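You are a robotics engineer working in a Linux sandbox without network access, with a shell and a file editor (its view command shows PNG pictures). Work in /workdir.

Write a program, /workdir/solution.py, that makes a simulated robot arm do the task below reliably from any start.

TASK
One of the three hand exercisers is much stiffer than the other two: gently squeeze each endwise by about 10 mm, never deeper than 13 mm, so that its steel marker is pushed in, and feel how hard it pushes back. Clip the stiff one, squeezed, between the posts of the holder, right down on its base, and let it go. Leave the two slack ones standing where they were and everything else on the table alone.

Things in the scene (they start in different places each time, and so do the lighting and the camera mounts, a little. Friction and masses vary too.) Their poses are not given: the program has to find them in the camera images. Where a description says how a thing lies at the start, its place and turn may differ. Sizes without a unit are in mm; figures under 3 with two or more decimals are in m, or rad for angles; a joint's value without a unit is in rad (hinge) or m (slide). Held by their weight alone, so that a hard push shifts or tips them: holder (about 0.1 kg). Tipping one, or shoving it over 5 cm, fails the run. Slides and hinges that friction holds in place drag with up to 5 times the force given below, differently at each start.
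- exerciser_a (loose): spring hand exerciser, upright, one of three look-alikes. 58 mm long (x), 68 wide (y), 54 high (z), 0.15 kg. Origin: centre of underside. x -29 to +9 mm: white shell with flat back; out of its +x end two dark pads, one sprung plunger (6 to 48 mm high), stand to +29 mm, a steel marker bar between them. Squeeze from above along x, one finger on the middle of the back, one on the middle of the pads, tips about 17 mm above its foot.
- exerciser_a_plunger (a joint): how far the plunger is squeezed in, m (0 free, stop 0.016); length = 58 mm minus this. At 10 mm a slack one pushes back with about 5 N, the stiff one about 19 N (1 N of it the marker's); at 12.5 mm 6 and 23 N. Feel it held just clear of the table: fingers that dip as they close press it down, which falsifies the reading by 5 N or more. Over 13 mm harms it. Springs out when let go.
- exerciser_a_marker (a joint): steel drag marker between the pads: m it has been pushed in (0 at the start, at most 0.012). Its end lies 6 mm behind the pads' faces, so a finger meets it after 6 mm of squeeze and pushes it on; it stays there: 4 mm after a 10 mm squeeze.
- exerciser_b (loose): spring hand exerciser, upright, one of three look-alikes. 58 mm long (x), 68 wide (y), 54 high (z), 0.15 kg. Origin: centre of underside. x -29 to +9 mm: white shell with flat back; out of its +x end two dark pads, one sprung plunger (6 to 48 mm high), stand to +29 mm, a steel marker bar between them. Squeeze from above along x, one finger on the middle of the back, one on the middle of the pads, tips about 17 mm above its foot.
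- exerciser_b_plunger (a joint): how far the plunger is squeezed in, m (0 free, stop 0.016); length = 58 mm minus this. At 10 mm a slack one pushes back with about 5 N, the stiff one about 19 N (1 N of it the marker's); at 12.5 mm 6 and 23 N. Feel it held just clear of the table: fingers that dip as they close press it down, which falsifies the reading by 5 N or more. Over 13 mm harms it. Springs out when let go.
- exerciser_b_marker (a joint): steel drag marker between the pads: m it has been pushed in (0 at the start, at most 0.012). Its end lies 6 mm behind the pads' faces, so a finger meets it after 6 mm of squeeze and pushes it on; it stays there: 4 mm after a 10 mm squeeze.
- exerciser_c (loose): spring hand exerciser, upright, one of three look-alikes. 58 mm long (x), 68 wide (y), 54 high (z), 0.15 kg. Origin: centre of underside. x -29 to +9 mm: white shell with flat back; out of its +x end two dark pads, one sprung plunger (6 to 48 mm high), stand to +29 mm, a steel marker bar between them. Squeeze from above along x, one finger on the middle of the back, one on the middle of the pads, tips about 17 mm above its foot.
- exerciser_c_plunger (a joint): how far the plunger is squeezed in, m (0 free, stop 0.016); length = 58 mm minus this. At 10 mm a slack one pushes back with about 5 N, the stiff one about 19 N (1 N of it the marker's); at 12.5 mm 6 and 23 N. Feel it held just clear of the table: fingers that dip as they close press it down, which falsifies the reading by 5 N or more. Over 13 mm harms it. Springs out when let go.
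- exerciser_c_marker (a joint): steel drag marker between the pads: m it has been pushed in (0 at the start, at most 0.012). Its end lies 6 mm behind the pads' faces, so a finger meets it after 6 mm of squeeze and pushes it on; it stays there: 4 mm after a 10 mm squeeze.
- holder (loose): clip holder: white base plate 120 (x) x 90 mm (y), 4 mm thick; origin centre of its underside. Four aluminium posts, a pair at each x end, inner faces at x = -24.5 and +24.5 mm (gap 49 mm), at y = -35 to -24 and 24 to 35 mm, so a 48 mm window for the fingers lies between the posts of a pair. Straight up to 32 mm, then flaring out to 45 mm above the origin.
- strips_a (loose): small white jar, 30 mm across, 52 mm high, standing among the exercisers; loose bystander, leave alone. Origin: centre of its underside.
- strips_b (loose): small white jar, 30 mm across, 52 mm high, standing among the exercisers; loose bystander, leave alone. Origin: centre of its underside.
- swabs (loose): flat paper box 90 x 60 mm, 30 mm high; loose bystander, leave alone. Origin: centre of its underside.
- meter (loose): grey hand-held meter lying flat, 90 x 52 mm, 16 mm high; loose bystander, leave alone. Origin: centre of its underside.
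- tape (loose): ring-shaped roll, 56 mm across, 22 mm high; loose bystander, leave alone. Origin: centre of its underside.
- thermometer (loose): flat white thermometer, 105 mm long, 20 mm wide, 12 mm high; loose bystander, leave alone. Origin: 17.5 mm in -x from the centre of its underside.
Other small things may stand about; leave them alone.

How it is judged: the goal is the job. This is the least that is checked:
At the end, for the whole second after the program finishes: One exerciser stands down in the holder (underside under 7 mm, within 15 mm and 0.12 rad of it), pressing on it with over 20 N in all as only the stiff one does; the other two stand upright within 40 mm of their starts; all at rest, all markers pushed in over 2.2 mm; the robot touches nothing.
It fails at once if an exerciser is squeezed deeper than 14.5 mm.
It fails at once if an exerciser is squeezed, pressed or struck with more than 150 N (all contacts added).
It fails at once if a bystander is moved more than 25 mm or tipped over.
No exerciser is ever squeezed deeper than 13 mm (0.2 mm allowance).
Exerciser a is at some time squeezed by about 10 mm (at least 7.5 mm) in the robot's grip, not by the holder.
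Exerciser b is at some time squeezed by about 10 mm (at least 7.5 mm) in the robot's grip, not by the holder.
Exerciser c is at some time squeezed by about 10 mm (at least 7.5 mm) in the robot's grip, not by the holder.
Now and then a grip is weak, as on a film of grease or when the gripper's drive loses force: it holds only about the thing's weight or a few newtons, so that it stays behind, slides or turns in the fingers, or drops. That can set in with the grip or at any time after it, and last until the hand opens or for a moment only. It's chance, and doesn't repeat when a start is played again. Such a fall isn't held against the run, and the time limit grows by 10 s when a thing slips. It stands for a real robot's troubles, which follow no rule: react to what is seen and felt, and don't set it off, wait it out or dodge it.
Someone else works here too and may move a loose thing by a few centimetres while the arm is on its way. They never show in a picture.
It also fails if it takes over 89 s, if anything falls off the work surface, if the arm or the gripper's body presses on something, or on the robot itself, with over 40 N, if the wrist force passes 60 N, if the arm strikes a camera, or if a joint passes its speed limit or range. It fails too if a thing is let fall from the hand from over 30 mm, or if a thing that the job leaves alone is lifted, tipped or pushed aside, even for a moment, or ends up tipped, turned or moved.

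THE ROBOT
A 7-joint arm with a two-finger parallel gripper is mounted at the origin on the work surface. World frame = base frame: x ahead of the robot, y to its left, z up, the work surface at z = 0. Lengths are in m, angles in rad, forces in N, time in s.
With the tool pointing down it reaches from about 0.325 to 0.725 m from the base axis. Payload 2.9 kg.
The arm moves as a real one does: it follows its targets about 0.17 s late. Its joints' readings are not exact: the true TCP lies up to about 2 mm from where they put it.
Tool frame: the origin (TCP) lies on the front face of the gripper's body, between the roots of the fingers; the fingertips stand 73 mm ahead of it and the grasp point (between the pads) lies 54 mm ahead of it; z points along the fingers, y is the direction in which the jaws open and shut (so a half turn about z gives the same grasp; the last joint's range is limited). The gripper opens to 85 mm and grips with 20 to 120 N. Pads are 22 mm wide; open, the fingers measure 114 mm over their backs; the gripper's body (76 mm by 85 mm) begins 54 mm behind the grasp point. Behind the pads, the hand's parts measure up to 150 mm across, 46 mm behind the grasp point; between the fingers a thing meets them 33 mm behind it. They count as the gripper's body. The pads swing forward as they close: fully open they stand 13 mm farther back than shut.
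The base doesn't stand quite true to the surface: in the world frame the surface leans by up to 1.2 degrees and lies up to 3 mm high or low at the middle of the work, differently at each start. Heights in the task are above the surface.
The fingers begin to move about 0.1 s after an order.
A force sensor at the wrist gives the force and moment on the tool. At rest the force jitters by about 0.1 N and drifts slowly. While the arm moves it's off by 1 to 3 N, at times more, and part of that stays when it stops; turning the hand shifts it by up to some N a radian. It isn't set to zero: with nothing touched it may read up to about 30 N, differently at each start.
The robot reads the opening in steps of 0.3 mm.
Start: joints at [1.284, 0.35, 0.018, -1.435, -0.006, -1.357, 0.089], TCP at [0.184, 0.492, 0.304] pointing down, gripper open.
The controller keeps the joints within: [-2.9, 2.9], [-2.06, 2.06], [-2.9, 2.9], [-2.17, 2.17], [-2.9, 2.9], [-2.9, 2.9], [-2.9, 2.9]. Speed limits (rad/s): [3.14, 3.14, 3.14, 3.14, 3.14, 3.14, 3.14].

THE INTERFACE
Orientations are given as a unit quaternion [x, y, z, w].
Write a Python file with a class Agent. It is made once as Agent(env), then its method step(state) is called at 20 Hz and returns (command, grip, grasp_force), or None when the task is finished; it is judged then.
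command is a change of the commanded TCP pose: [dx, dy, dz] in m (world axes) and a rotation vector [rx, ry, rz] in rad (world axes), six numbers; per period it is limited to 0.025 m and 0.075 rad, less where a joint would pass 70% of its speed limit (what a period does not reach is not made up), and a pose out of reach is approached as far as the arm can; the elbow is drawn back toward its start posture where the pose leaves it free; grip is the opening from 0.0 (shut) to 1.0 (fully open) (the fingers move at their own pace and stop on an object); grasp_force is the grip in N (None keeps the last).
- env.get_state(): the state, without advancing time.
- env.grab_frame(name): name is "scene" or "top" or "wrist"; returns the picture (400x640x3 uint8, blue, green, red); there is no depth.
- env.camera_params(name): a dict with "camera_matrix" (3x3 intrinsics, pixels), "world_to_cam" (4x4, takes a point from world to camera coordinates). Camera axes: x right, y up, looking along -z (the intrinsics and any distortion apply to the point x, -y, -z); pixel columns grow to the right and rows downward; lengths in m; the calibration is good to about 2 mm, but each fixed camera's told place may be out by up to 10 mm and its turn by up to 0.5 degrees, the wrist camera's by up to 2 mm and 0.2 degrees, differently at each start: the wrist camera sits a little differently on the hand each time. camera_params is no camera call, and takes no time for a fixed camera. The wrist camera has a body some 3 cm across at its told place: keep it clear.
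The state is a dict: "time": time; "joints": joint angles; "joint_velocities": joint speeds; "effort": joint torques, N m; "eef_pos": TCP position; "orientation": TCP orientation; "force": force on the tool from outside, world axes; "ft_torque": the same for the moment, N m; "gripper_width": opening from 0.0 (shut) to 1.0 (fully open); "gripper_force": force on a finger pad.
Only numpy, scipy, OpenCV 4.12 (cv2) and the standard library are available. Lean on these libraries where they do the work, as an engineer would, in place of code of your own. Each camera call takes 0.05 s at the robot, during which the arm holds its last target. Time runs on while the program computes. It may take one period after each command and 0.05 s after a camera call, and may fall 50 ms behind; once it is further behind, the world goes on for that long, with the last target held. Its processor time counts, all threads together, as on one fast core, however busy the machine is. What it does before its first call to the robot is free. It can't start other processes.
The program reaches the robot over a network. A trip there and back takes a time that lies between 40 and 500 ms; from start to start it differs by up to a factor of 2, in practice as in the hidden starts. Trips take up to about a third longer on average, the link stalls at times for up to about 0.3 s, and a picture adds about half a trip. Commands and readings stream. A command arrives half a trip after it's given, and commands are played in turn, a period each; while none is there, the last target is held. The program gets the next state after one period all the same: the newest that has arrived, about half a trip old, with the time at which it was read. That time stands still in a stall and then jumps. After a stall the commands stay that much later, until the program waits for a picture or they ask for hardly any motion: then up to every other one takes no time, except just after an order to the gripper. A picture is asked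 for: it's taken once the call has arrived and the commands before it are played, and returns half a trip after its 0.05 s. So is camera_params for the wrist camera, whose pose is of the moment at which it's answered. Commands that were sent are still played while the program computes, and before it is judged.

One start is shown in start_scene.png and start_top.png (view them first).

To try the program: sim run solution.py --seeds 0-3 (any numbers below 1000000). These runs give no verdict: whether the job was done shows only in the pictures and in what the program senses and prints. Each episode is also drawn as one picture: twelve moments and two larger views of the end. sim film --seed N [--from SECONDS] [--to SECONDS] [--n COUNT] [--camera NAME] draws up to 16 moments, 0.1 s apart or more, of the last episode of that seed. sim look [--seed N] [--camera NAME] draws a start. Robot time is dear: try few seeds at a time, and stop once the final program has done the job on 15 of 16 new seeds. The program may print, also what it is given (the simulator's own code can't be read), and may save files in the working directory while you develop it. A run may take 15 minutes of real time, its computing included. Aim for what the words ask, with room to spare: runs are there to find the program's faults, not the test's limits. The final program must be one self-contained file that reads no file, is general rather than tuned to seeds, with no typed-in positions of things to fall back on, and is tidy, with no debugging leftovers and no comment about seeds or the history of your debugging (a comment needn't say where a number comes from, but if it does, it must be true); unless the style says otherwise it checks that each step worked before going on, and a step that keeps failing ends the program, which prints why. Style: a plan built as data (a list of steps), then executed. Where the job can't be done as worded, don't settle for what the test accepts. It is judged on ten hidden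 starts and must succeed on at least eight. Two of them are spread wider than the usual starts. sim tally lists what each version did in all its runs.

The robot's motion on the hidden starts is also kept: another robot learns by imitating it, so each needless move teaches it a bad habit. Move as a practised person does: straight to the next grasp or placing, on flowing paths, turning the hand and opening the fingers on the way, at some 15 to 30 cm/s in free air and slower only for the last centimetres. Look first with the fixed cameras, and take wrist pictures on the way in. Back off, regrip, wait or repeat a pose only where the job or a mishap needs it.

View /workdir/start_scene.png

View /workdir/start_top.png

```bash
cd /workdir; ls -la; sim --help; sim run --help; sim look --help; sim film --help; python3 --version; nproc
```

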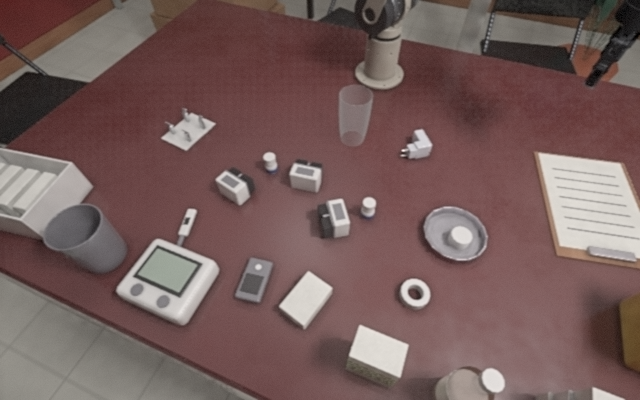

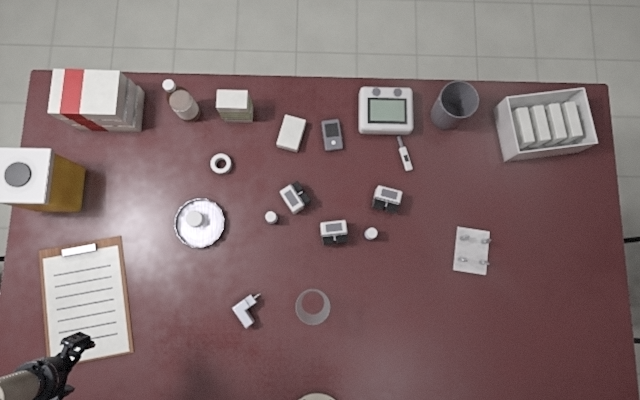

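```text
total 660
drwxr-xr-x  3 agent agent   4096 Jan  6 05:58 .
drwxr-xr-x 23 root  root    4096 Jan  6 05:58 ..
drwxr-xr-x  2 agent agent   4096 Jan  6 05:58 pics
-rw-r--r--  1 agent agent 336567 Jan  1  1970 start_scene.png
-rw-r--r--  1 agent agent 321943 Jan  1  1970 start_top.png
usage: sim [-h] {run,look,film,tally} ...

positional arguments:
  {run,look,film,tally}

options:
  -h, --help            show this help message and exit
usage: sim run [-h] [--seeds SEEDS] [--film] program

positional arguments:
  program

options:
  -h, --help     show this help message and exit
  --seeds SEEDS
  --film
usage: sim look [-h] [--seed SEED] [--camera CAMERA]

options:
  -h, --help       show this help message and exit
  --seed SEED
  --camera CAMERA
usage: sim film [-h] [--seed SEED] [--from START] [--to STOP] [--n N]
                [--camera CAMERA]

options:
  -h, --help       show this help message and exit
  --seed SEED
  --from START
  --to STOP
  --n N
  --camera CAMERA
Python 3.13.15
4
```

```bash
cd /workdir; ls pics; for s in 1 2 3 4; do sim look --seed $s --camera top; done; sim look --seed 1 --camera wrist; sim look --seed 1; ls pics; sim tally; python3 -c "import cv2,scipy,numpy;print(cv2.__version__,scipy.__version__,numpy.__version__)"; pip list 2>/dev/null
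```

```text
picture: /workdir/pics/look_1.png
picture: /workdir/pics/look_2.png
picture: /workdir/pics/look_3.png
picture: /workdir/pics/look_4.png
picture: /workdir/pics/look_5.png
picture: /workdir/pics/look_6.png
look_1.png
look_2.png
look_3.png
look_4.png
look_5.png
look_6.png
no runs yet
4.12.0 1.16.1 2.3.5
```

```bash
cd /workdir; python3 -c "
import cv2,numpy as np
I=[cv2.imread(f'pics/look_{i}.png') for i in range(1,7)]
print([i.shape for i in I])
cv2.imwrite('m.png',np.vstack([np.hstack(I[0:2]),np.hstack(I[2:4]),np.hstack(I[4:6])]))"
```

View /workdir/m.png

```text
[(400, 640, 3), (400, 640, 3), (400, 640, 3), (400, 640, 3), (400, 640, 3), (400, 640, 3)]
```

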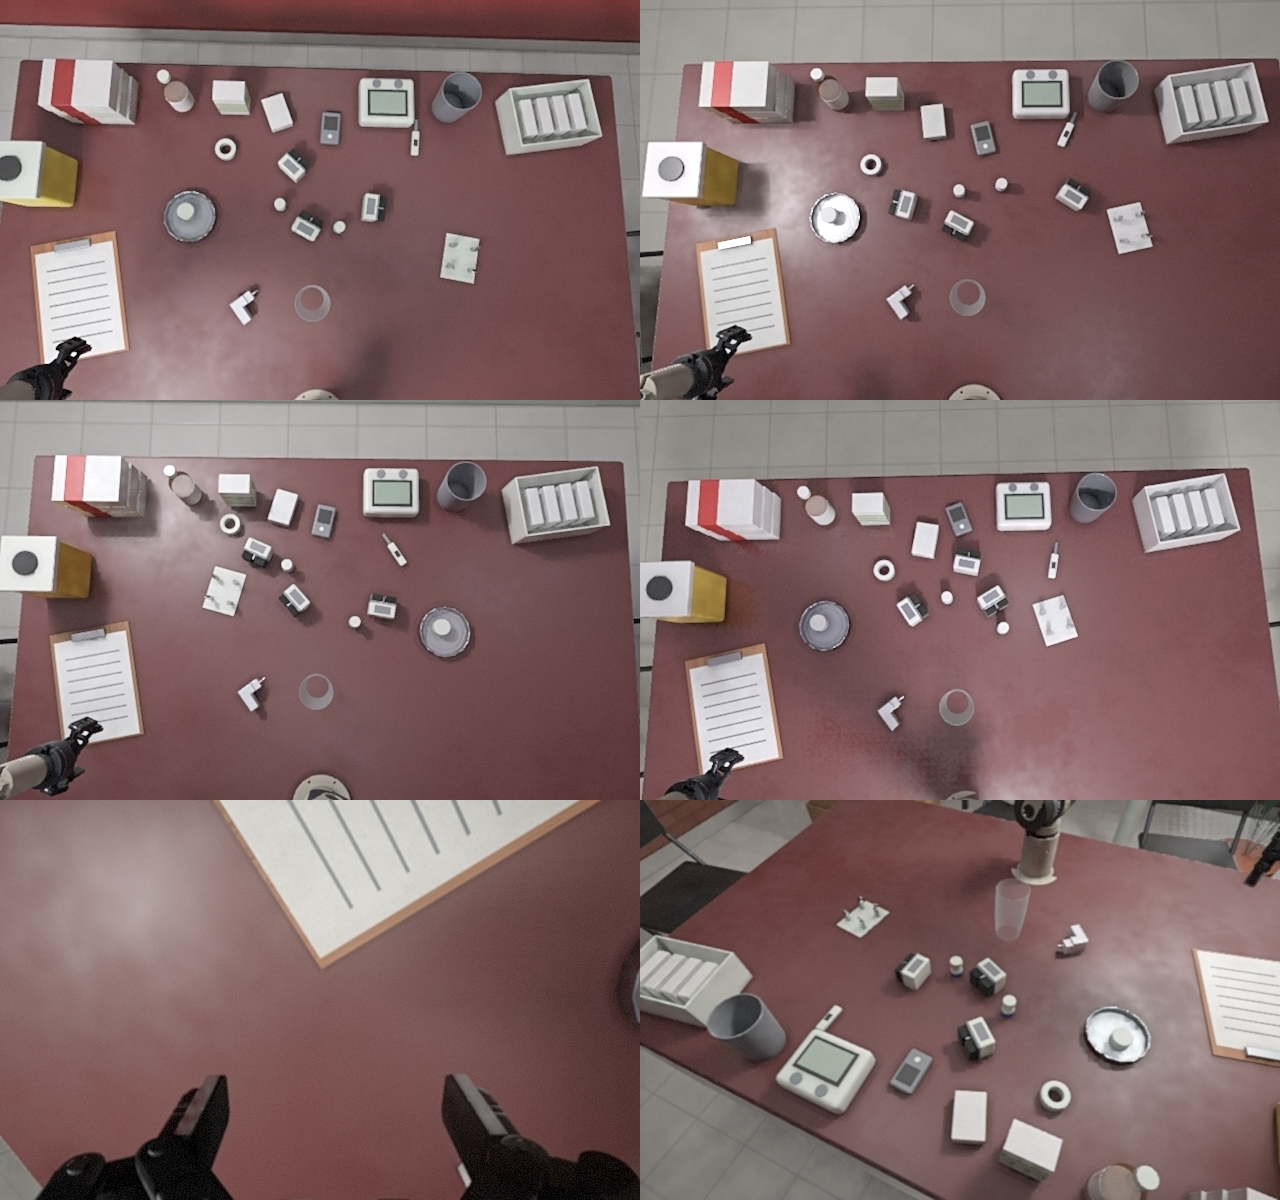

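```bash
cd /workdir; mkdir -p data; cat > cap.py <<'E'
import numpy as np, pickle, time, os
class Agent:
    def __init__(s, env):
        s.env=env
    def step(s, st):
        d={'st':st}
        for n in ['top','scene','wrist']:
            d[n]=(s.env.grab_frame(n), s.env.camera_params(n)); print(n,s.env.get_state()['time'])
        k=len([f for f in os.listdir('data') if f.startswith('cap')])
        pickle.dump(d,open(f'data/cap_{time.time_ns()}.pkl','wb'))
        if k==0: print(st, [d[n][1] for n in ['top','scene','wrist']])
        return None
E
time sim run cap.py --seeds 0-0; ls data
```

```text
seed 0: ran (2.08 s)
  peaks (forces smoothed over 0.04 s; joint_speed as a share of its limit): {'wrist_N': 0.01, 'joint_speed': 0.0}
  printed:
    top 0.1667
    scene 0.3833
    wrist 0.725
    {'time': 0.0, 'joints': array([ 1.28171953e+00,  3.49786379e-01,  2.23524327e-02, -1.43474108e+00,
           -1.01862595e-03, -1.35566874e+00,  9.10786744e-02]), 'joint_velocities': array([-0.00117693, -0.00134307, -0.00075626,  0.0003053 ,  0.00022721,
            0.00145124, -0.00012786]), 'effort': array([ -0.11704886, -35.65978404,  -1.18326141,  17.17374375,
            -1.19450258,  -0.12467945,   0.06051466]), 'eef_pos': array([0.18199736, 0.49294934, 0.30335993]), 'orientation': array([ 0.82196335,  0.56953016, -0.00157208, -0.00302943]), 'force': array([  3.57452018,   6.74415361, -11.28841455]), 'ft_torque': array([ 0.1632561 , -0.21148402, -0.07719837]), 'gripper_force': 0.0, 'gripper_width': 1.0005737704918034} [{'camera_matrix': array([[431.1213715 ,   0.        , 322.09499473],
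           [  0.        , 431.1213715 , 200.04381534],
           [  0.        ,   0.        ,   1.        ]]), 'world_to_cam': array([[ 0.0081358 , -0.99990398, -0.01121767,  0.00321461],
           [ 0.98946602,  0.00642839,  0.14462249, -0.55637275],
           [-0.14453649, -0.01227612,  0.98942332, -1.11437516],
           [ 0.        ,  0.        ,  0.        ,  1.        ]])}, {'camera_matrix': array([[347.72832981,   0.        , 322.9629308 ],
           [  0.        , 347.72832981, 198.54018942],
           [  0.        ,   0.        ,   1.        ]]), 'world_to_cam': array([[-0.36147007,  0.93216229,  0.02031868,  0.19361775],
           [-0.74652606, -0.30240333,  0.59266438,  0.38774465],
           [ 0.55860382,  0.19906201,  0.8051932 , -1.14816088],
           [ 0.        ,  0.        ,  0.        ,  1.        ]])}, {'camera_matrix': array([[376.06826454,   0.        , 321.86302127],
           [  0.        , 376.06826454, 196.96162013],
           [  0.        ,   0.        ,   1.        ]]), 'world_to_cam': array([[ 0.93614756, -0.35154123, -0.00681999,  0.01193038],
           [ 0.33020494,  0.88566256, -0.32644529, -0.45450897],
           [ 0.12079919,  0.30334897,  0.94519149, -0.55299531],
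           [ 0.        ,  0.        ,  0.        ,  1.        ]])}]
1 run
cap_1799215203473574944.pkl

real	0m8.636s
user	0m0.079s
sys	0m0.004s
```

```bash
cd /workdir; time sim run cap.py --seeds 1-19 | grep -E "seed|top"; ls data; python3 -c "
import cv2,numpy as np,pickle,glob
D=[pickle.load(open(f,'rb')) for f in sorted(glob.glob('data/cap*'))]
I=[d['top'][0][60:340,130:560] for d in D]
cv2.imwrite('m.png',np.vstack([np.hstack(I[i:i+4]) for i in range(0,20,4)]))
from scipy.spatial.transform import Rotation as R
np.set_printoptions(precision=4,suppress=True)
for d in D[:5]:
  T=np.eye(4);T[:3,:3]=R.from_quat(d['st']['orientation']).as_matrix();T[:3,3]=d['st']['eef_pos']
  print(np.linalg.inv(T)@np.linalg.inv(d['wrist'][1]['world_to_cam']), d['wrist'][1]['camera_matrix'][0], d['wrist'][1].keys())
  print(np.linalg.inv(d['top'][1]['world_to_cam'])[:3,3],np.linalg.inv(d['scene'][1]['world_to_cam'])[:3,3])
"
```

View /workdir/m.png

```text
seed 1: ran (2.11 s)
    top 0.1667
seed 2: ran (1.91 s)
    top 0.1333
seed 3: ran (1.93 s)
    top 0.1417
seed 4: ran (2.02 s)
    top 0.15
seed 5: ran (1.92 s)
    top 0.1333
seed 6: ran (2.06 s)
    top 0.1667
seed 7: ran (2.18 s)
    top 0.1833
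seed 8: ran (1.87 s)
    top 0.1333
seed 9: ran (2.15 s)
    top 0.1833
seed 10: ran (1.94 s)
    top 0.1417
seed 11: ran (1.86 s)
    top 0.125
seed 12: ran (2.13 s)
    top 0.175
seed 13: ran (2.18 s)
    top 0.1833
seed 14: ran (2.02 s)
    top 0.1583
seed 15: ran (2.15 s)
    top 0.1833
seed 16: ran (2.11 s)
    top 0.175
seed 17: ran (2.14 s)
    top 0.1833
seed 18: ran (2.11 s)
    top 0.175
seed 19: ran (2.1 s)
    top 0.1667
cap_1799215203473574944.pkl
cap_1799215221037962928.pkl
cap_1799215221505631918.pkl
cap_1799215221539151699.pkl
cap_1799215221741847202.pkl
cap_1799215228636478728.pkl
cap_1799215229882896579.pkl
cap_1799215230057104265.pkl
cap_1799215230676842431.pkl
cap_1799215236110994784.pkl
cap_1799215237763051497.pkl
cap_1799215237795051942.pkl
cap_1799215238664362415.pkl
cap_1799215244919556339.pkl
cap_1799215245379509496.pkl
cap_1799215245834403929.pkl
cap_1799215247757028824.pkl
cap_1799215253072119351.pkl
cap_1799215253553282393.pkl
cap_1799215254052743285.pkl
[[-0.0003  0.9449  0.3273  0.0847]
 [ 1.      0.0003  0.0001 -0.0069]
 [ 0.      0.3273 -0.9449 -0.0709]
 [ 0.      0.      0.      1.    ]] [376.0683   0.     321.863 ] dict_keys(['camera_matrix', 'world_to_cam'])
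[ 0.3894 -0.0069  1.1831] [1.0008 0.1653 0.6908]
[[-0.0001  0.9449  0.3273  0.0847]
 [ 1.      0.      0.0001 -0.0071]
 [ 0.0001  0.3273 -0.9449 -0.0709]
 [ 0.      0.      0.      1.    ]] [376.0683   0.     321.863 ] dict_keys(['camera_matrix', 'world_to_cam'])
[ 0.3895 -0.0122  1.1914] [0.9766 0.1992 0.6853]
[[-0.0006  0.9449  0.3273  0.0847]
 [ 1.      0.0006  0.0002 -0.0068]
 [-0.      0.3273 -0.9449 -0.0709]
 [ 0.      0.      0.      1.    ]] [376.0683   0.     321.863 ] dict_keys(['camera_matrix', 'world_to_cam'])
[0.4148 0.0029 1.186 ] [1.0211 0.195  0.6727]
[[-0.0001  0.9449  0.3275  0.0847]
 [ 1.      0.      0.0001 -0.0071]
 [ 0.0001  0.3275 -0.9449 -0.0709]
 [ 0.      0.      0.      1.    ]] [376.0683   0.     321.863 ] dict_keys(['camera_matrix', 'world_to_cam'])
[0.4026 0.0297 1.1618] [0.9977 0.1957 0.6755]
[[-0.0004  0.945   0.3271  0.0847]
 [ 1.      0.0004  0.0002 -0.0068]
 [ 0.      0.3271 -0.945  -0.0711]
 [ 0.      0.      0.      1.    ]] [376.0683   0.     321.863 ] dict_keys(['camera_matrix', 'world_to_cam'])
[ 0.3806 -0.0183  1.1634] [0.9694 0.1931 0.6805]

real	0m41.676s
user	0m0.063s
sys	0m0.009s
```

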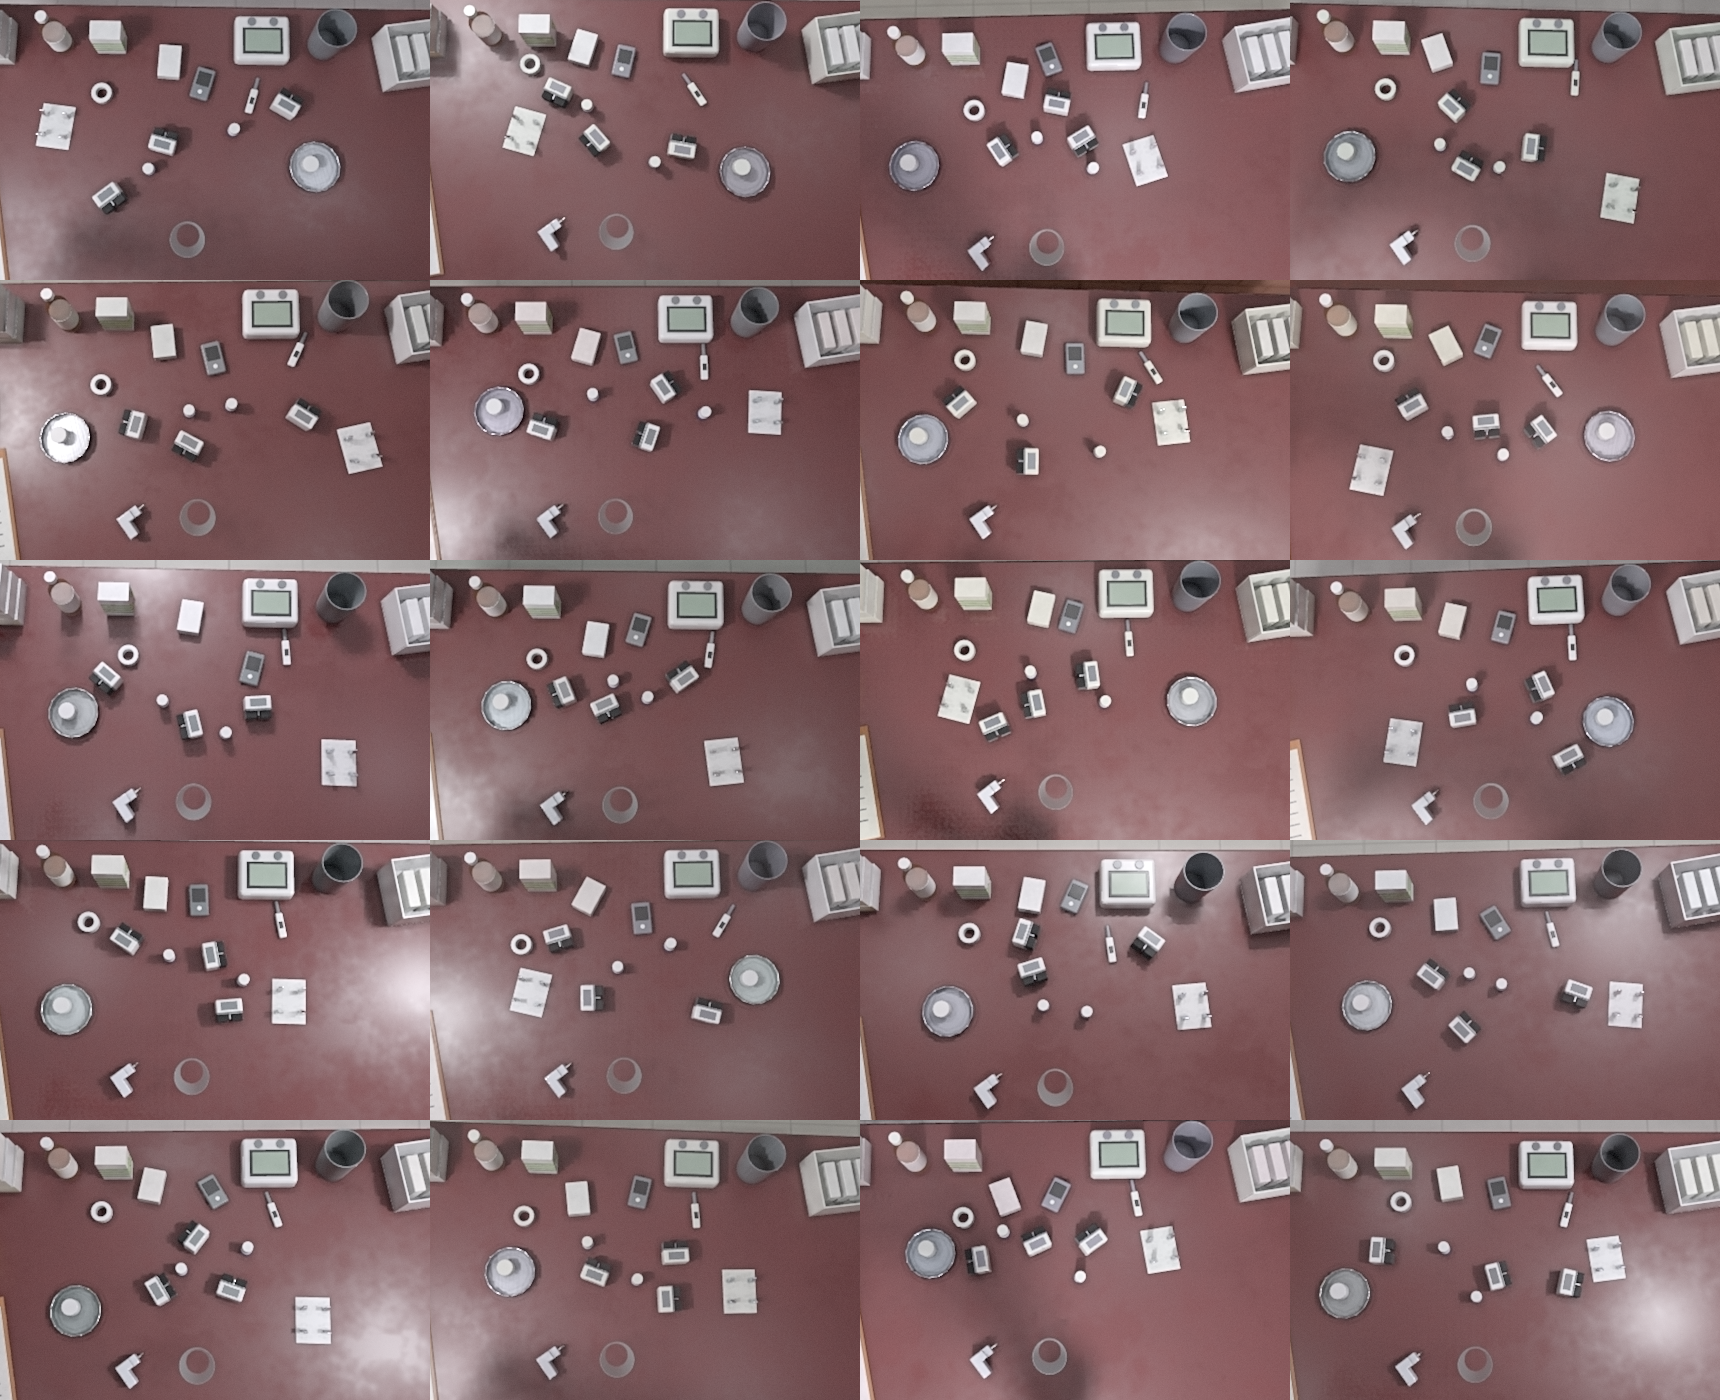

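```bash
cd /workdir; cat > lib.py <<'E'
import cv2,numpy as np,pickle,glob
np.set_printoptions(precision=4,suppress=True,linewidth=160)
D=[pickle.load(open(f,'rb')) for f in sorted(glob.glob('data/cap*'))]
def P(p):
    return p['camera_matrix']@np.diag([1,-1,-1])@p['world_to_cam'][:3]
def rect(img,p,z,res=0.001,x0=0.2,x1=0.8,y0=-0.5,y1=0.5):
    A=np.array([[0,-res,x1],[-res,0,y1],[0,0,z],[0,0,1]])
    return cv2.warpPerspective(img,P(p)@A,(int((y1-y0)/res),int((x1-x0)/res)),flags=cv2.INTER_CUBIC|cv2.WARP_INVERSE_MAP)
E
python3 -c "
from lib import *
d=D[3]
cv2.imwrite('m.png',np.vstack([rect(*d['top'],0.054,0.0007),rect(*d['scene'],0.054,0.0007)]))"
```

View /workdir/m.png

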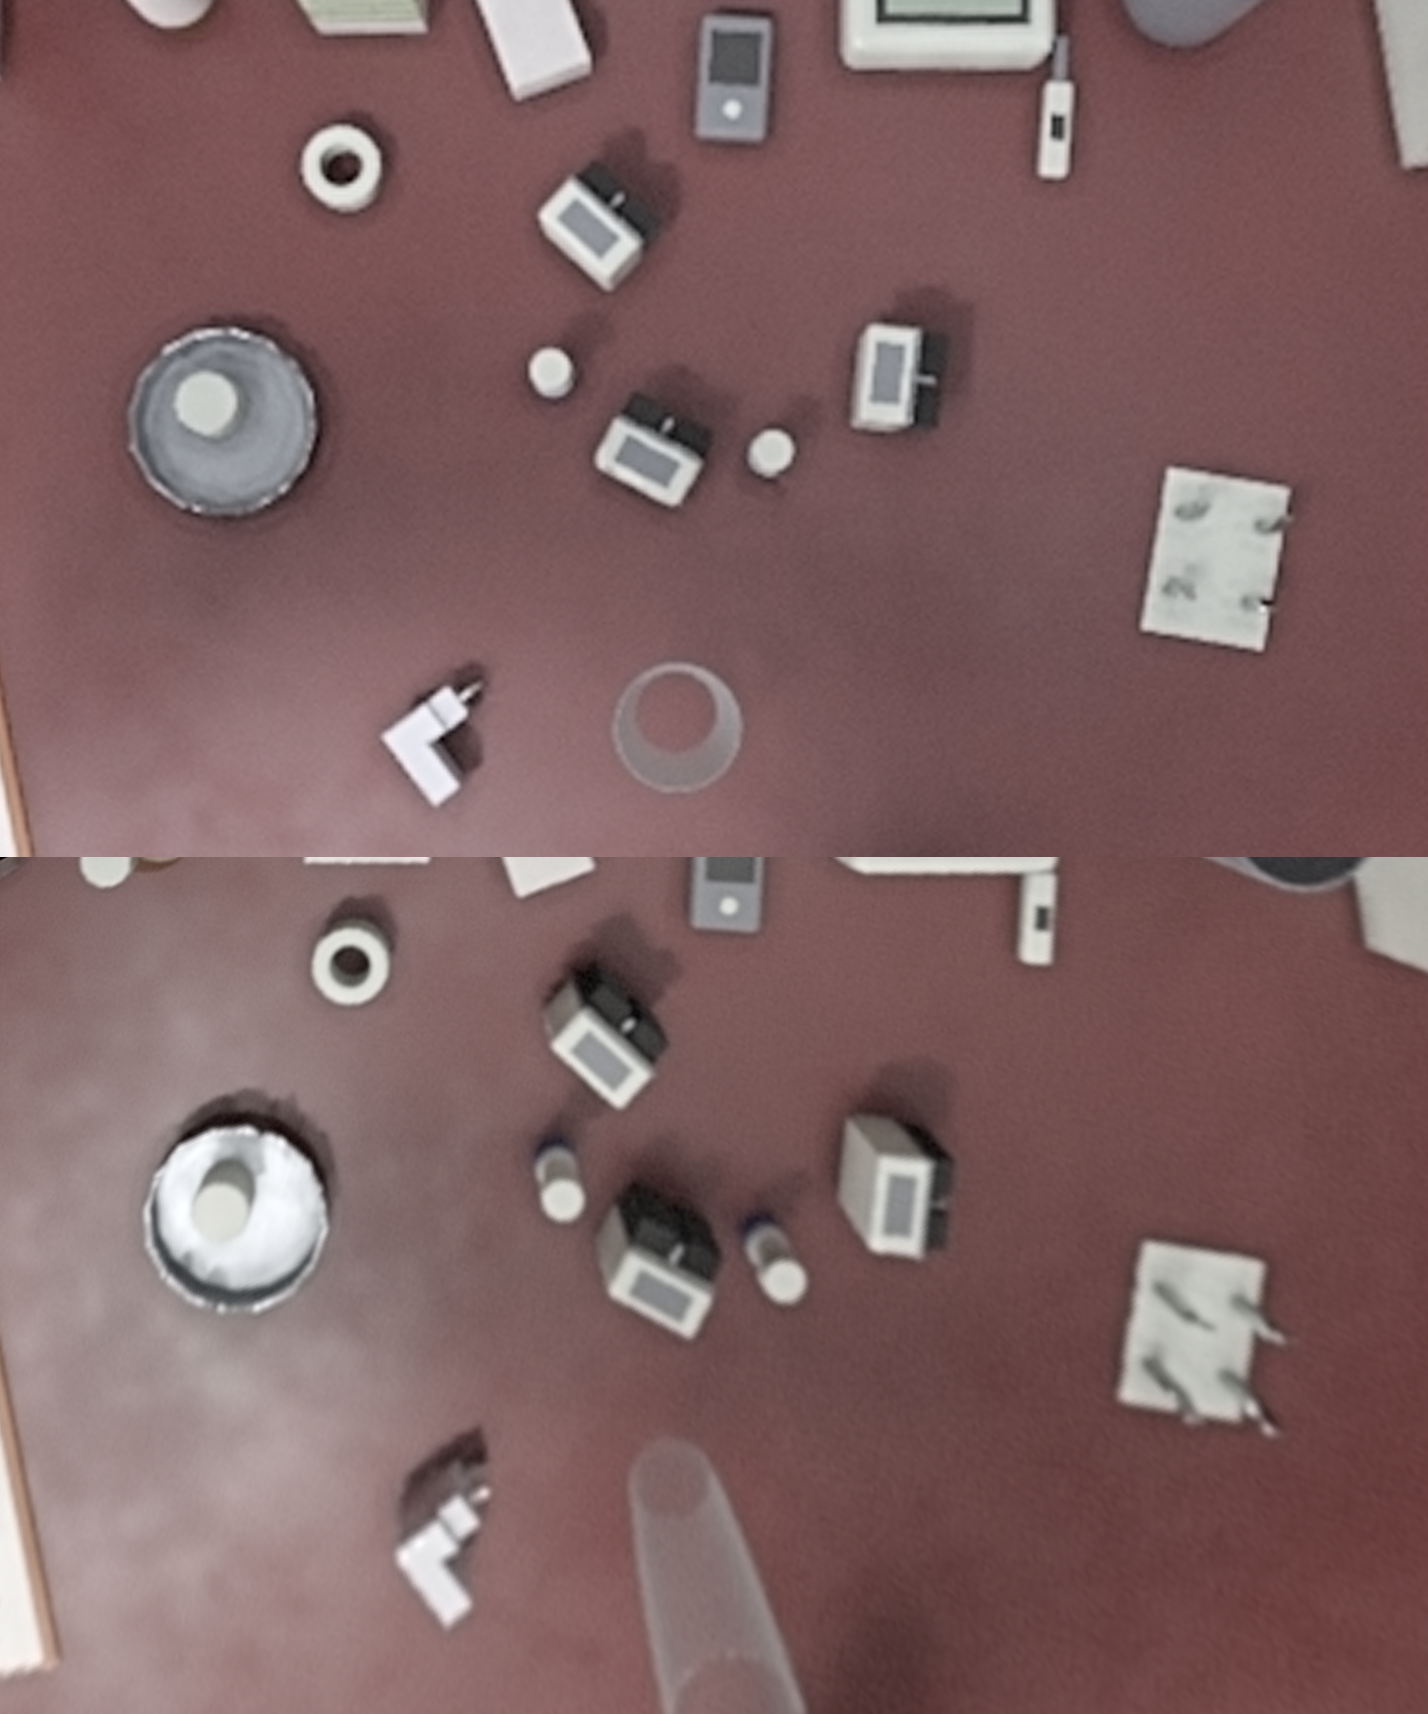

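```bash
cd /workdir; cat > det.py <<'E'
import cv2,numpy as np,time
def P(p):
    return p['camera_matrix']@np.diag([1,-1,-1])@p['world_to_cam'][:3]
EX=[((-.029,.009,-.034,.034),1.0),((-.021,.001,-.022,.022),.55),((.009,.029,-.032,.032),.1)]
HO=[((-.06,.06,-.045,.045),1.0)]
def tmpl(parts,yaw,res,half,bg=.3):
    n=int(half/res); g=(np.arange((2*n+1)*3)-(3*n+1))*res/3
    X,Y=np.meshgrid(g,g); c,s=np.cos(yaw),np.sin(yaw)
    u,v=c*X+s*Y,-s*X+c*Y
    t=np.full(X.shape,bg,np.float32)
    for (a,b,c_,d),val in parts: t[(u>a)&(u<b)&(v>c_)&(v<d)]=val
    return cv2.GaussianBlur(cv2.resize(t,(2*n+1,)*2,interpolation=cv2.INTER_AREA),(0,0),.7)
def search(img,p,parts,z,half,yaws,n,res=.002,box=(.25,.8,-.55,.55)):
    A=np.array([[res,0,box[0]],[0,res,box[2]],[0,0,z],[0,0,1]])
    g=cv2.warpPerspective(img.min(2).astype(np.float32),P(p)@A,(int((box[1]-box[0])/res),int((box[3]-box[2])/res)),flags=cv2.INTER_LINEAR|cv2.WARP_INVERSE_MAP)
    S=np.array([cv2.matchTemplate(g,tmpl(parts,y,res,half),cv2.TM_CCOEFF_NORMED) for y in yaws])
    b=S.max(0);out=[];h=int(half/res)
    for _ in range(n):
        _,m,_,(i,j)=cv2.minMaxLoc(b); out.append((box[0]+(i+h)*res,box[2]+(j+h)*res,yaws[S[:,j,i].argmax()],m)); cv2.circle(b,(i,j),int(.05/res),-1,-1)
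    return np.array(out)
def exs(img,p,n=3): return search(img,p,EX,.054,.042,np.arange(48)*np.pi/24-np.pi,n)
def hol(img,p,n=1): return search(img,p,HO,.004,.08,np.arange(36)*np.pi/36-np.pi/2,n,.003)
E
python3 -c "
from lib import *
import det,time
for d in D:
  t=time.process_time();e=det.exs(*d['top'],5);h=det.hol(*d['top'],2);t=time.process_time()-t
  es=det.exs(*d['scene'],5);hs=det.hol(*d['scene'],2)
  print(e[:,3].round(2),h[:,3].round(2),h[0,:3].round(2),es[:,3].round(2),hs[:,3].round(2),hs[0,:2].round(2),round(t,2), e[:3,:2].round(2).ravel())
"
```

```text
[0.93 0.89 0.87 0.72 0.7 ] [0.95 0.8 ] [ 0.6   0.39 -0.09] [0.9  0.88 0.86 0.72 0.68] [0.83 0.7 ] [0.58 0.39] 0.52 [ 0.55  0.09  0.4   0.23  0.66 -0.25]
[0.93 0.91 0.86 0.7  0.69] [0.92 0.76] [ 0.56  0.28 -0.26] [0.87 0.87 0.84 0.75 0.73] [0.96 0.69] [0.56 0.28] 0.32 [ 0.5  -0.16  0.53  0.07  0.66  0.18]
[0.93 0.91 0.89 0.7  0.69] [0.97 0.77] [ 0.51 -0.25  0.26] [0.93 0.87 0.7  0.7  0.69] [0.91 0.71] [ 0.5  -0.26] 0.32 [ 0.58 -0.07  0.55  0.13  0.67 -0.02]
[0.95 0.94 0.94 0.69 0.68] [0.97 0.74] [ 0.41 -0.37 -0.17] [0.9  0.89 0.88 0.68 0.68] [0.93 0.7 ] [ 0.43 -0.38] 0.33 [ 0.49  0.04  0.54 -0.13  0.65  0.08]
[0.93 0.92 0.92 0.72 0.71] [0.96 0.69] [ 0.48 -0.41  0.17] [0.93 0.87 0.82 0.72 0.69] [0.95 0.63] [ 0.48 -0.39] 0.32 [ 0.48  0.05  0.54  0.17  0.57 -0.26]
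[0.92 0.92 0.92 0.74 0.71] [0.98 0.72] [ 0.57 -0.4  -0.09] [0.91 0.9  0.89 0.71 0.71] [0.94 0.64] [ 0.58 -0.4 ] 0.31 [ 0.53  0.21  0.5  -0.08  0.64 -0.12]
[0.94 0.91 0.88 0.7  0.67] [0.96 0.8 ] [ 0.56 -0.33  0.09] [0.89 0.88 0.75 0.71 0.66] [0.74 0.7 ] [ 0.57 -0.32] 0.32 [ 0.44  0.07  0.64 -0.18  0.6   0.26]
[0.93 0.91 0.9  0.69 0.69] [0.97 0.81] [ 0.43  0.29 -0.17] [0.93 0.9  0.78 0.68 0.68] [0.79 0.71] [0.43 0.29] 0.33 [ 0.57 -0.01  0.61  0.19  0.55 -0.17]
[0.94 0.92 0.92 0.69 0.68] [0.96 0.74] [ 0.41 -0.37  0.  ] [0.87 0.82 0.76 0.72 0.71] [0.94 0.75] [ 0.4  -0.36] 0.33 [ 0.49  0.03  0.54 -0.15  0.61  0.26]
[0.93 0.9  0.89 0.71 0.7 ] [0.96 0.77] [ 0.42 -0.25  0.09] [0.93 0.91 0.9  0.71 0.71] [0.94 0.71] [ 0.41 -0.25] 0.3 [ 0.6   0.17  0.62 -0.15  0.55  0.07]
[0.93 0.91 0.89 0.69 0.68] [0.94 0.78] [ 0.54  0.29 -0.26] [0.91 0.78 0.7  0.7  0.7 ] [0.95 0.77] [0.54 0.28] 0.28 [ 0.47  0.19  0.52  0.08  0.59 -0.07]
[0.95 0.93 0.91 0.72 0.69] [0.97 0.8 ] [ 0.45  0.26 -0.17] [0.92 0.92 0.92 0.69 0.68] [0.88 0.75] [0.45 0.26] 0.33 [ 0.52  0.09  0.59 -0.14  0.39 -0.19]
[0.93 0.92 0.88 0.68 0.68] [0.95 0.81] [ 0.49 -0.24  0.  ] [0.92 0.91 0.88 0.7  0.68] [0.92 0.79] [ 0.5  -0.24] 0.31 [ 0.61 -0.01  0.46 -0.07  0.63  0.21]
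[0.92 0.92 0.91 0.7  0.69] [0.92 0.79] [ 0.53  0.28 -0.26] [0.95 0.92 0.82 0.72 0.7 ] [0.96 0.73] [0.51 0.27] 0.32 [ 0.51  0.11  0.47 -0.2   0.69  0.2 ]
[0.9  0.9  0.82 0.69 0.67] [0.96 0.78] [ 0.51 -0.34  0.09] [0.93 0.89 0.85 0.72 0.7 ] [0.94 0.7 ] [ 0.51 -0.34] 0.44 [ 0.69  0.11  0.61  0.09  0.67 -0.22]
[0.94 0.93 0.87 0.69 0.68] [0.94 0.8 ] [ 0.5  -0.38 -0.09] [0.9  0.89 0.89 0.7  0.69] [0.89 0.78] [ 0.5  -0.36] 0.33 [ 0.43  0.07  0.57  0.15  0.53 -0.24]
[0.93 0.92 0.91 0.7  0.66] [0.91 0.73] [ 0.4 -0.3  0. ] [0.91 0.9  0.86 0.69 0.68] [0.91 0.74] [ 0.42 -0.28] 0.31 [ 0.47  0.12  0.62  0.02  0.48 -0.08]
[0.94 0.94 0.93 0.7  0.7 ] [0.97 0.76] [ 0.47 -0.31  0.  ] [0.87 0.85 0.84 0.71 0.7 ] [0.94 0.68] [ 0.49 -0.31] 0.3 [ 0.44 -0.11  0.51  0.08  0.57 -0.13]
[0.95 0.93 0.92 0.72 0.7 ] [0.97 0.75] [ 0.57 -0.29  0.17] [0.88 0.8  0.77 0.73 0.71] [0.94 0.74] [ 0.58 -0.28] 0.33 [ 0.55  0.21  0.6   0.05  0.6  -0.09]
[0.92 0.91 0.9  0.67 0.67] [0.91 0.81] [ 0.59 -0.33  0.17] [0.93 0.9  0.9  0.69 0.69] [0.9  0.68] [ 0.58 -0.34] 0.3 [ 0.53 -0.01  0.6   0.3   0.52 -0.21]
```

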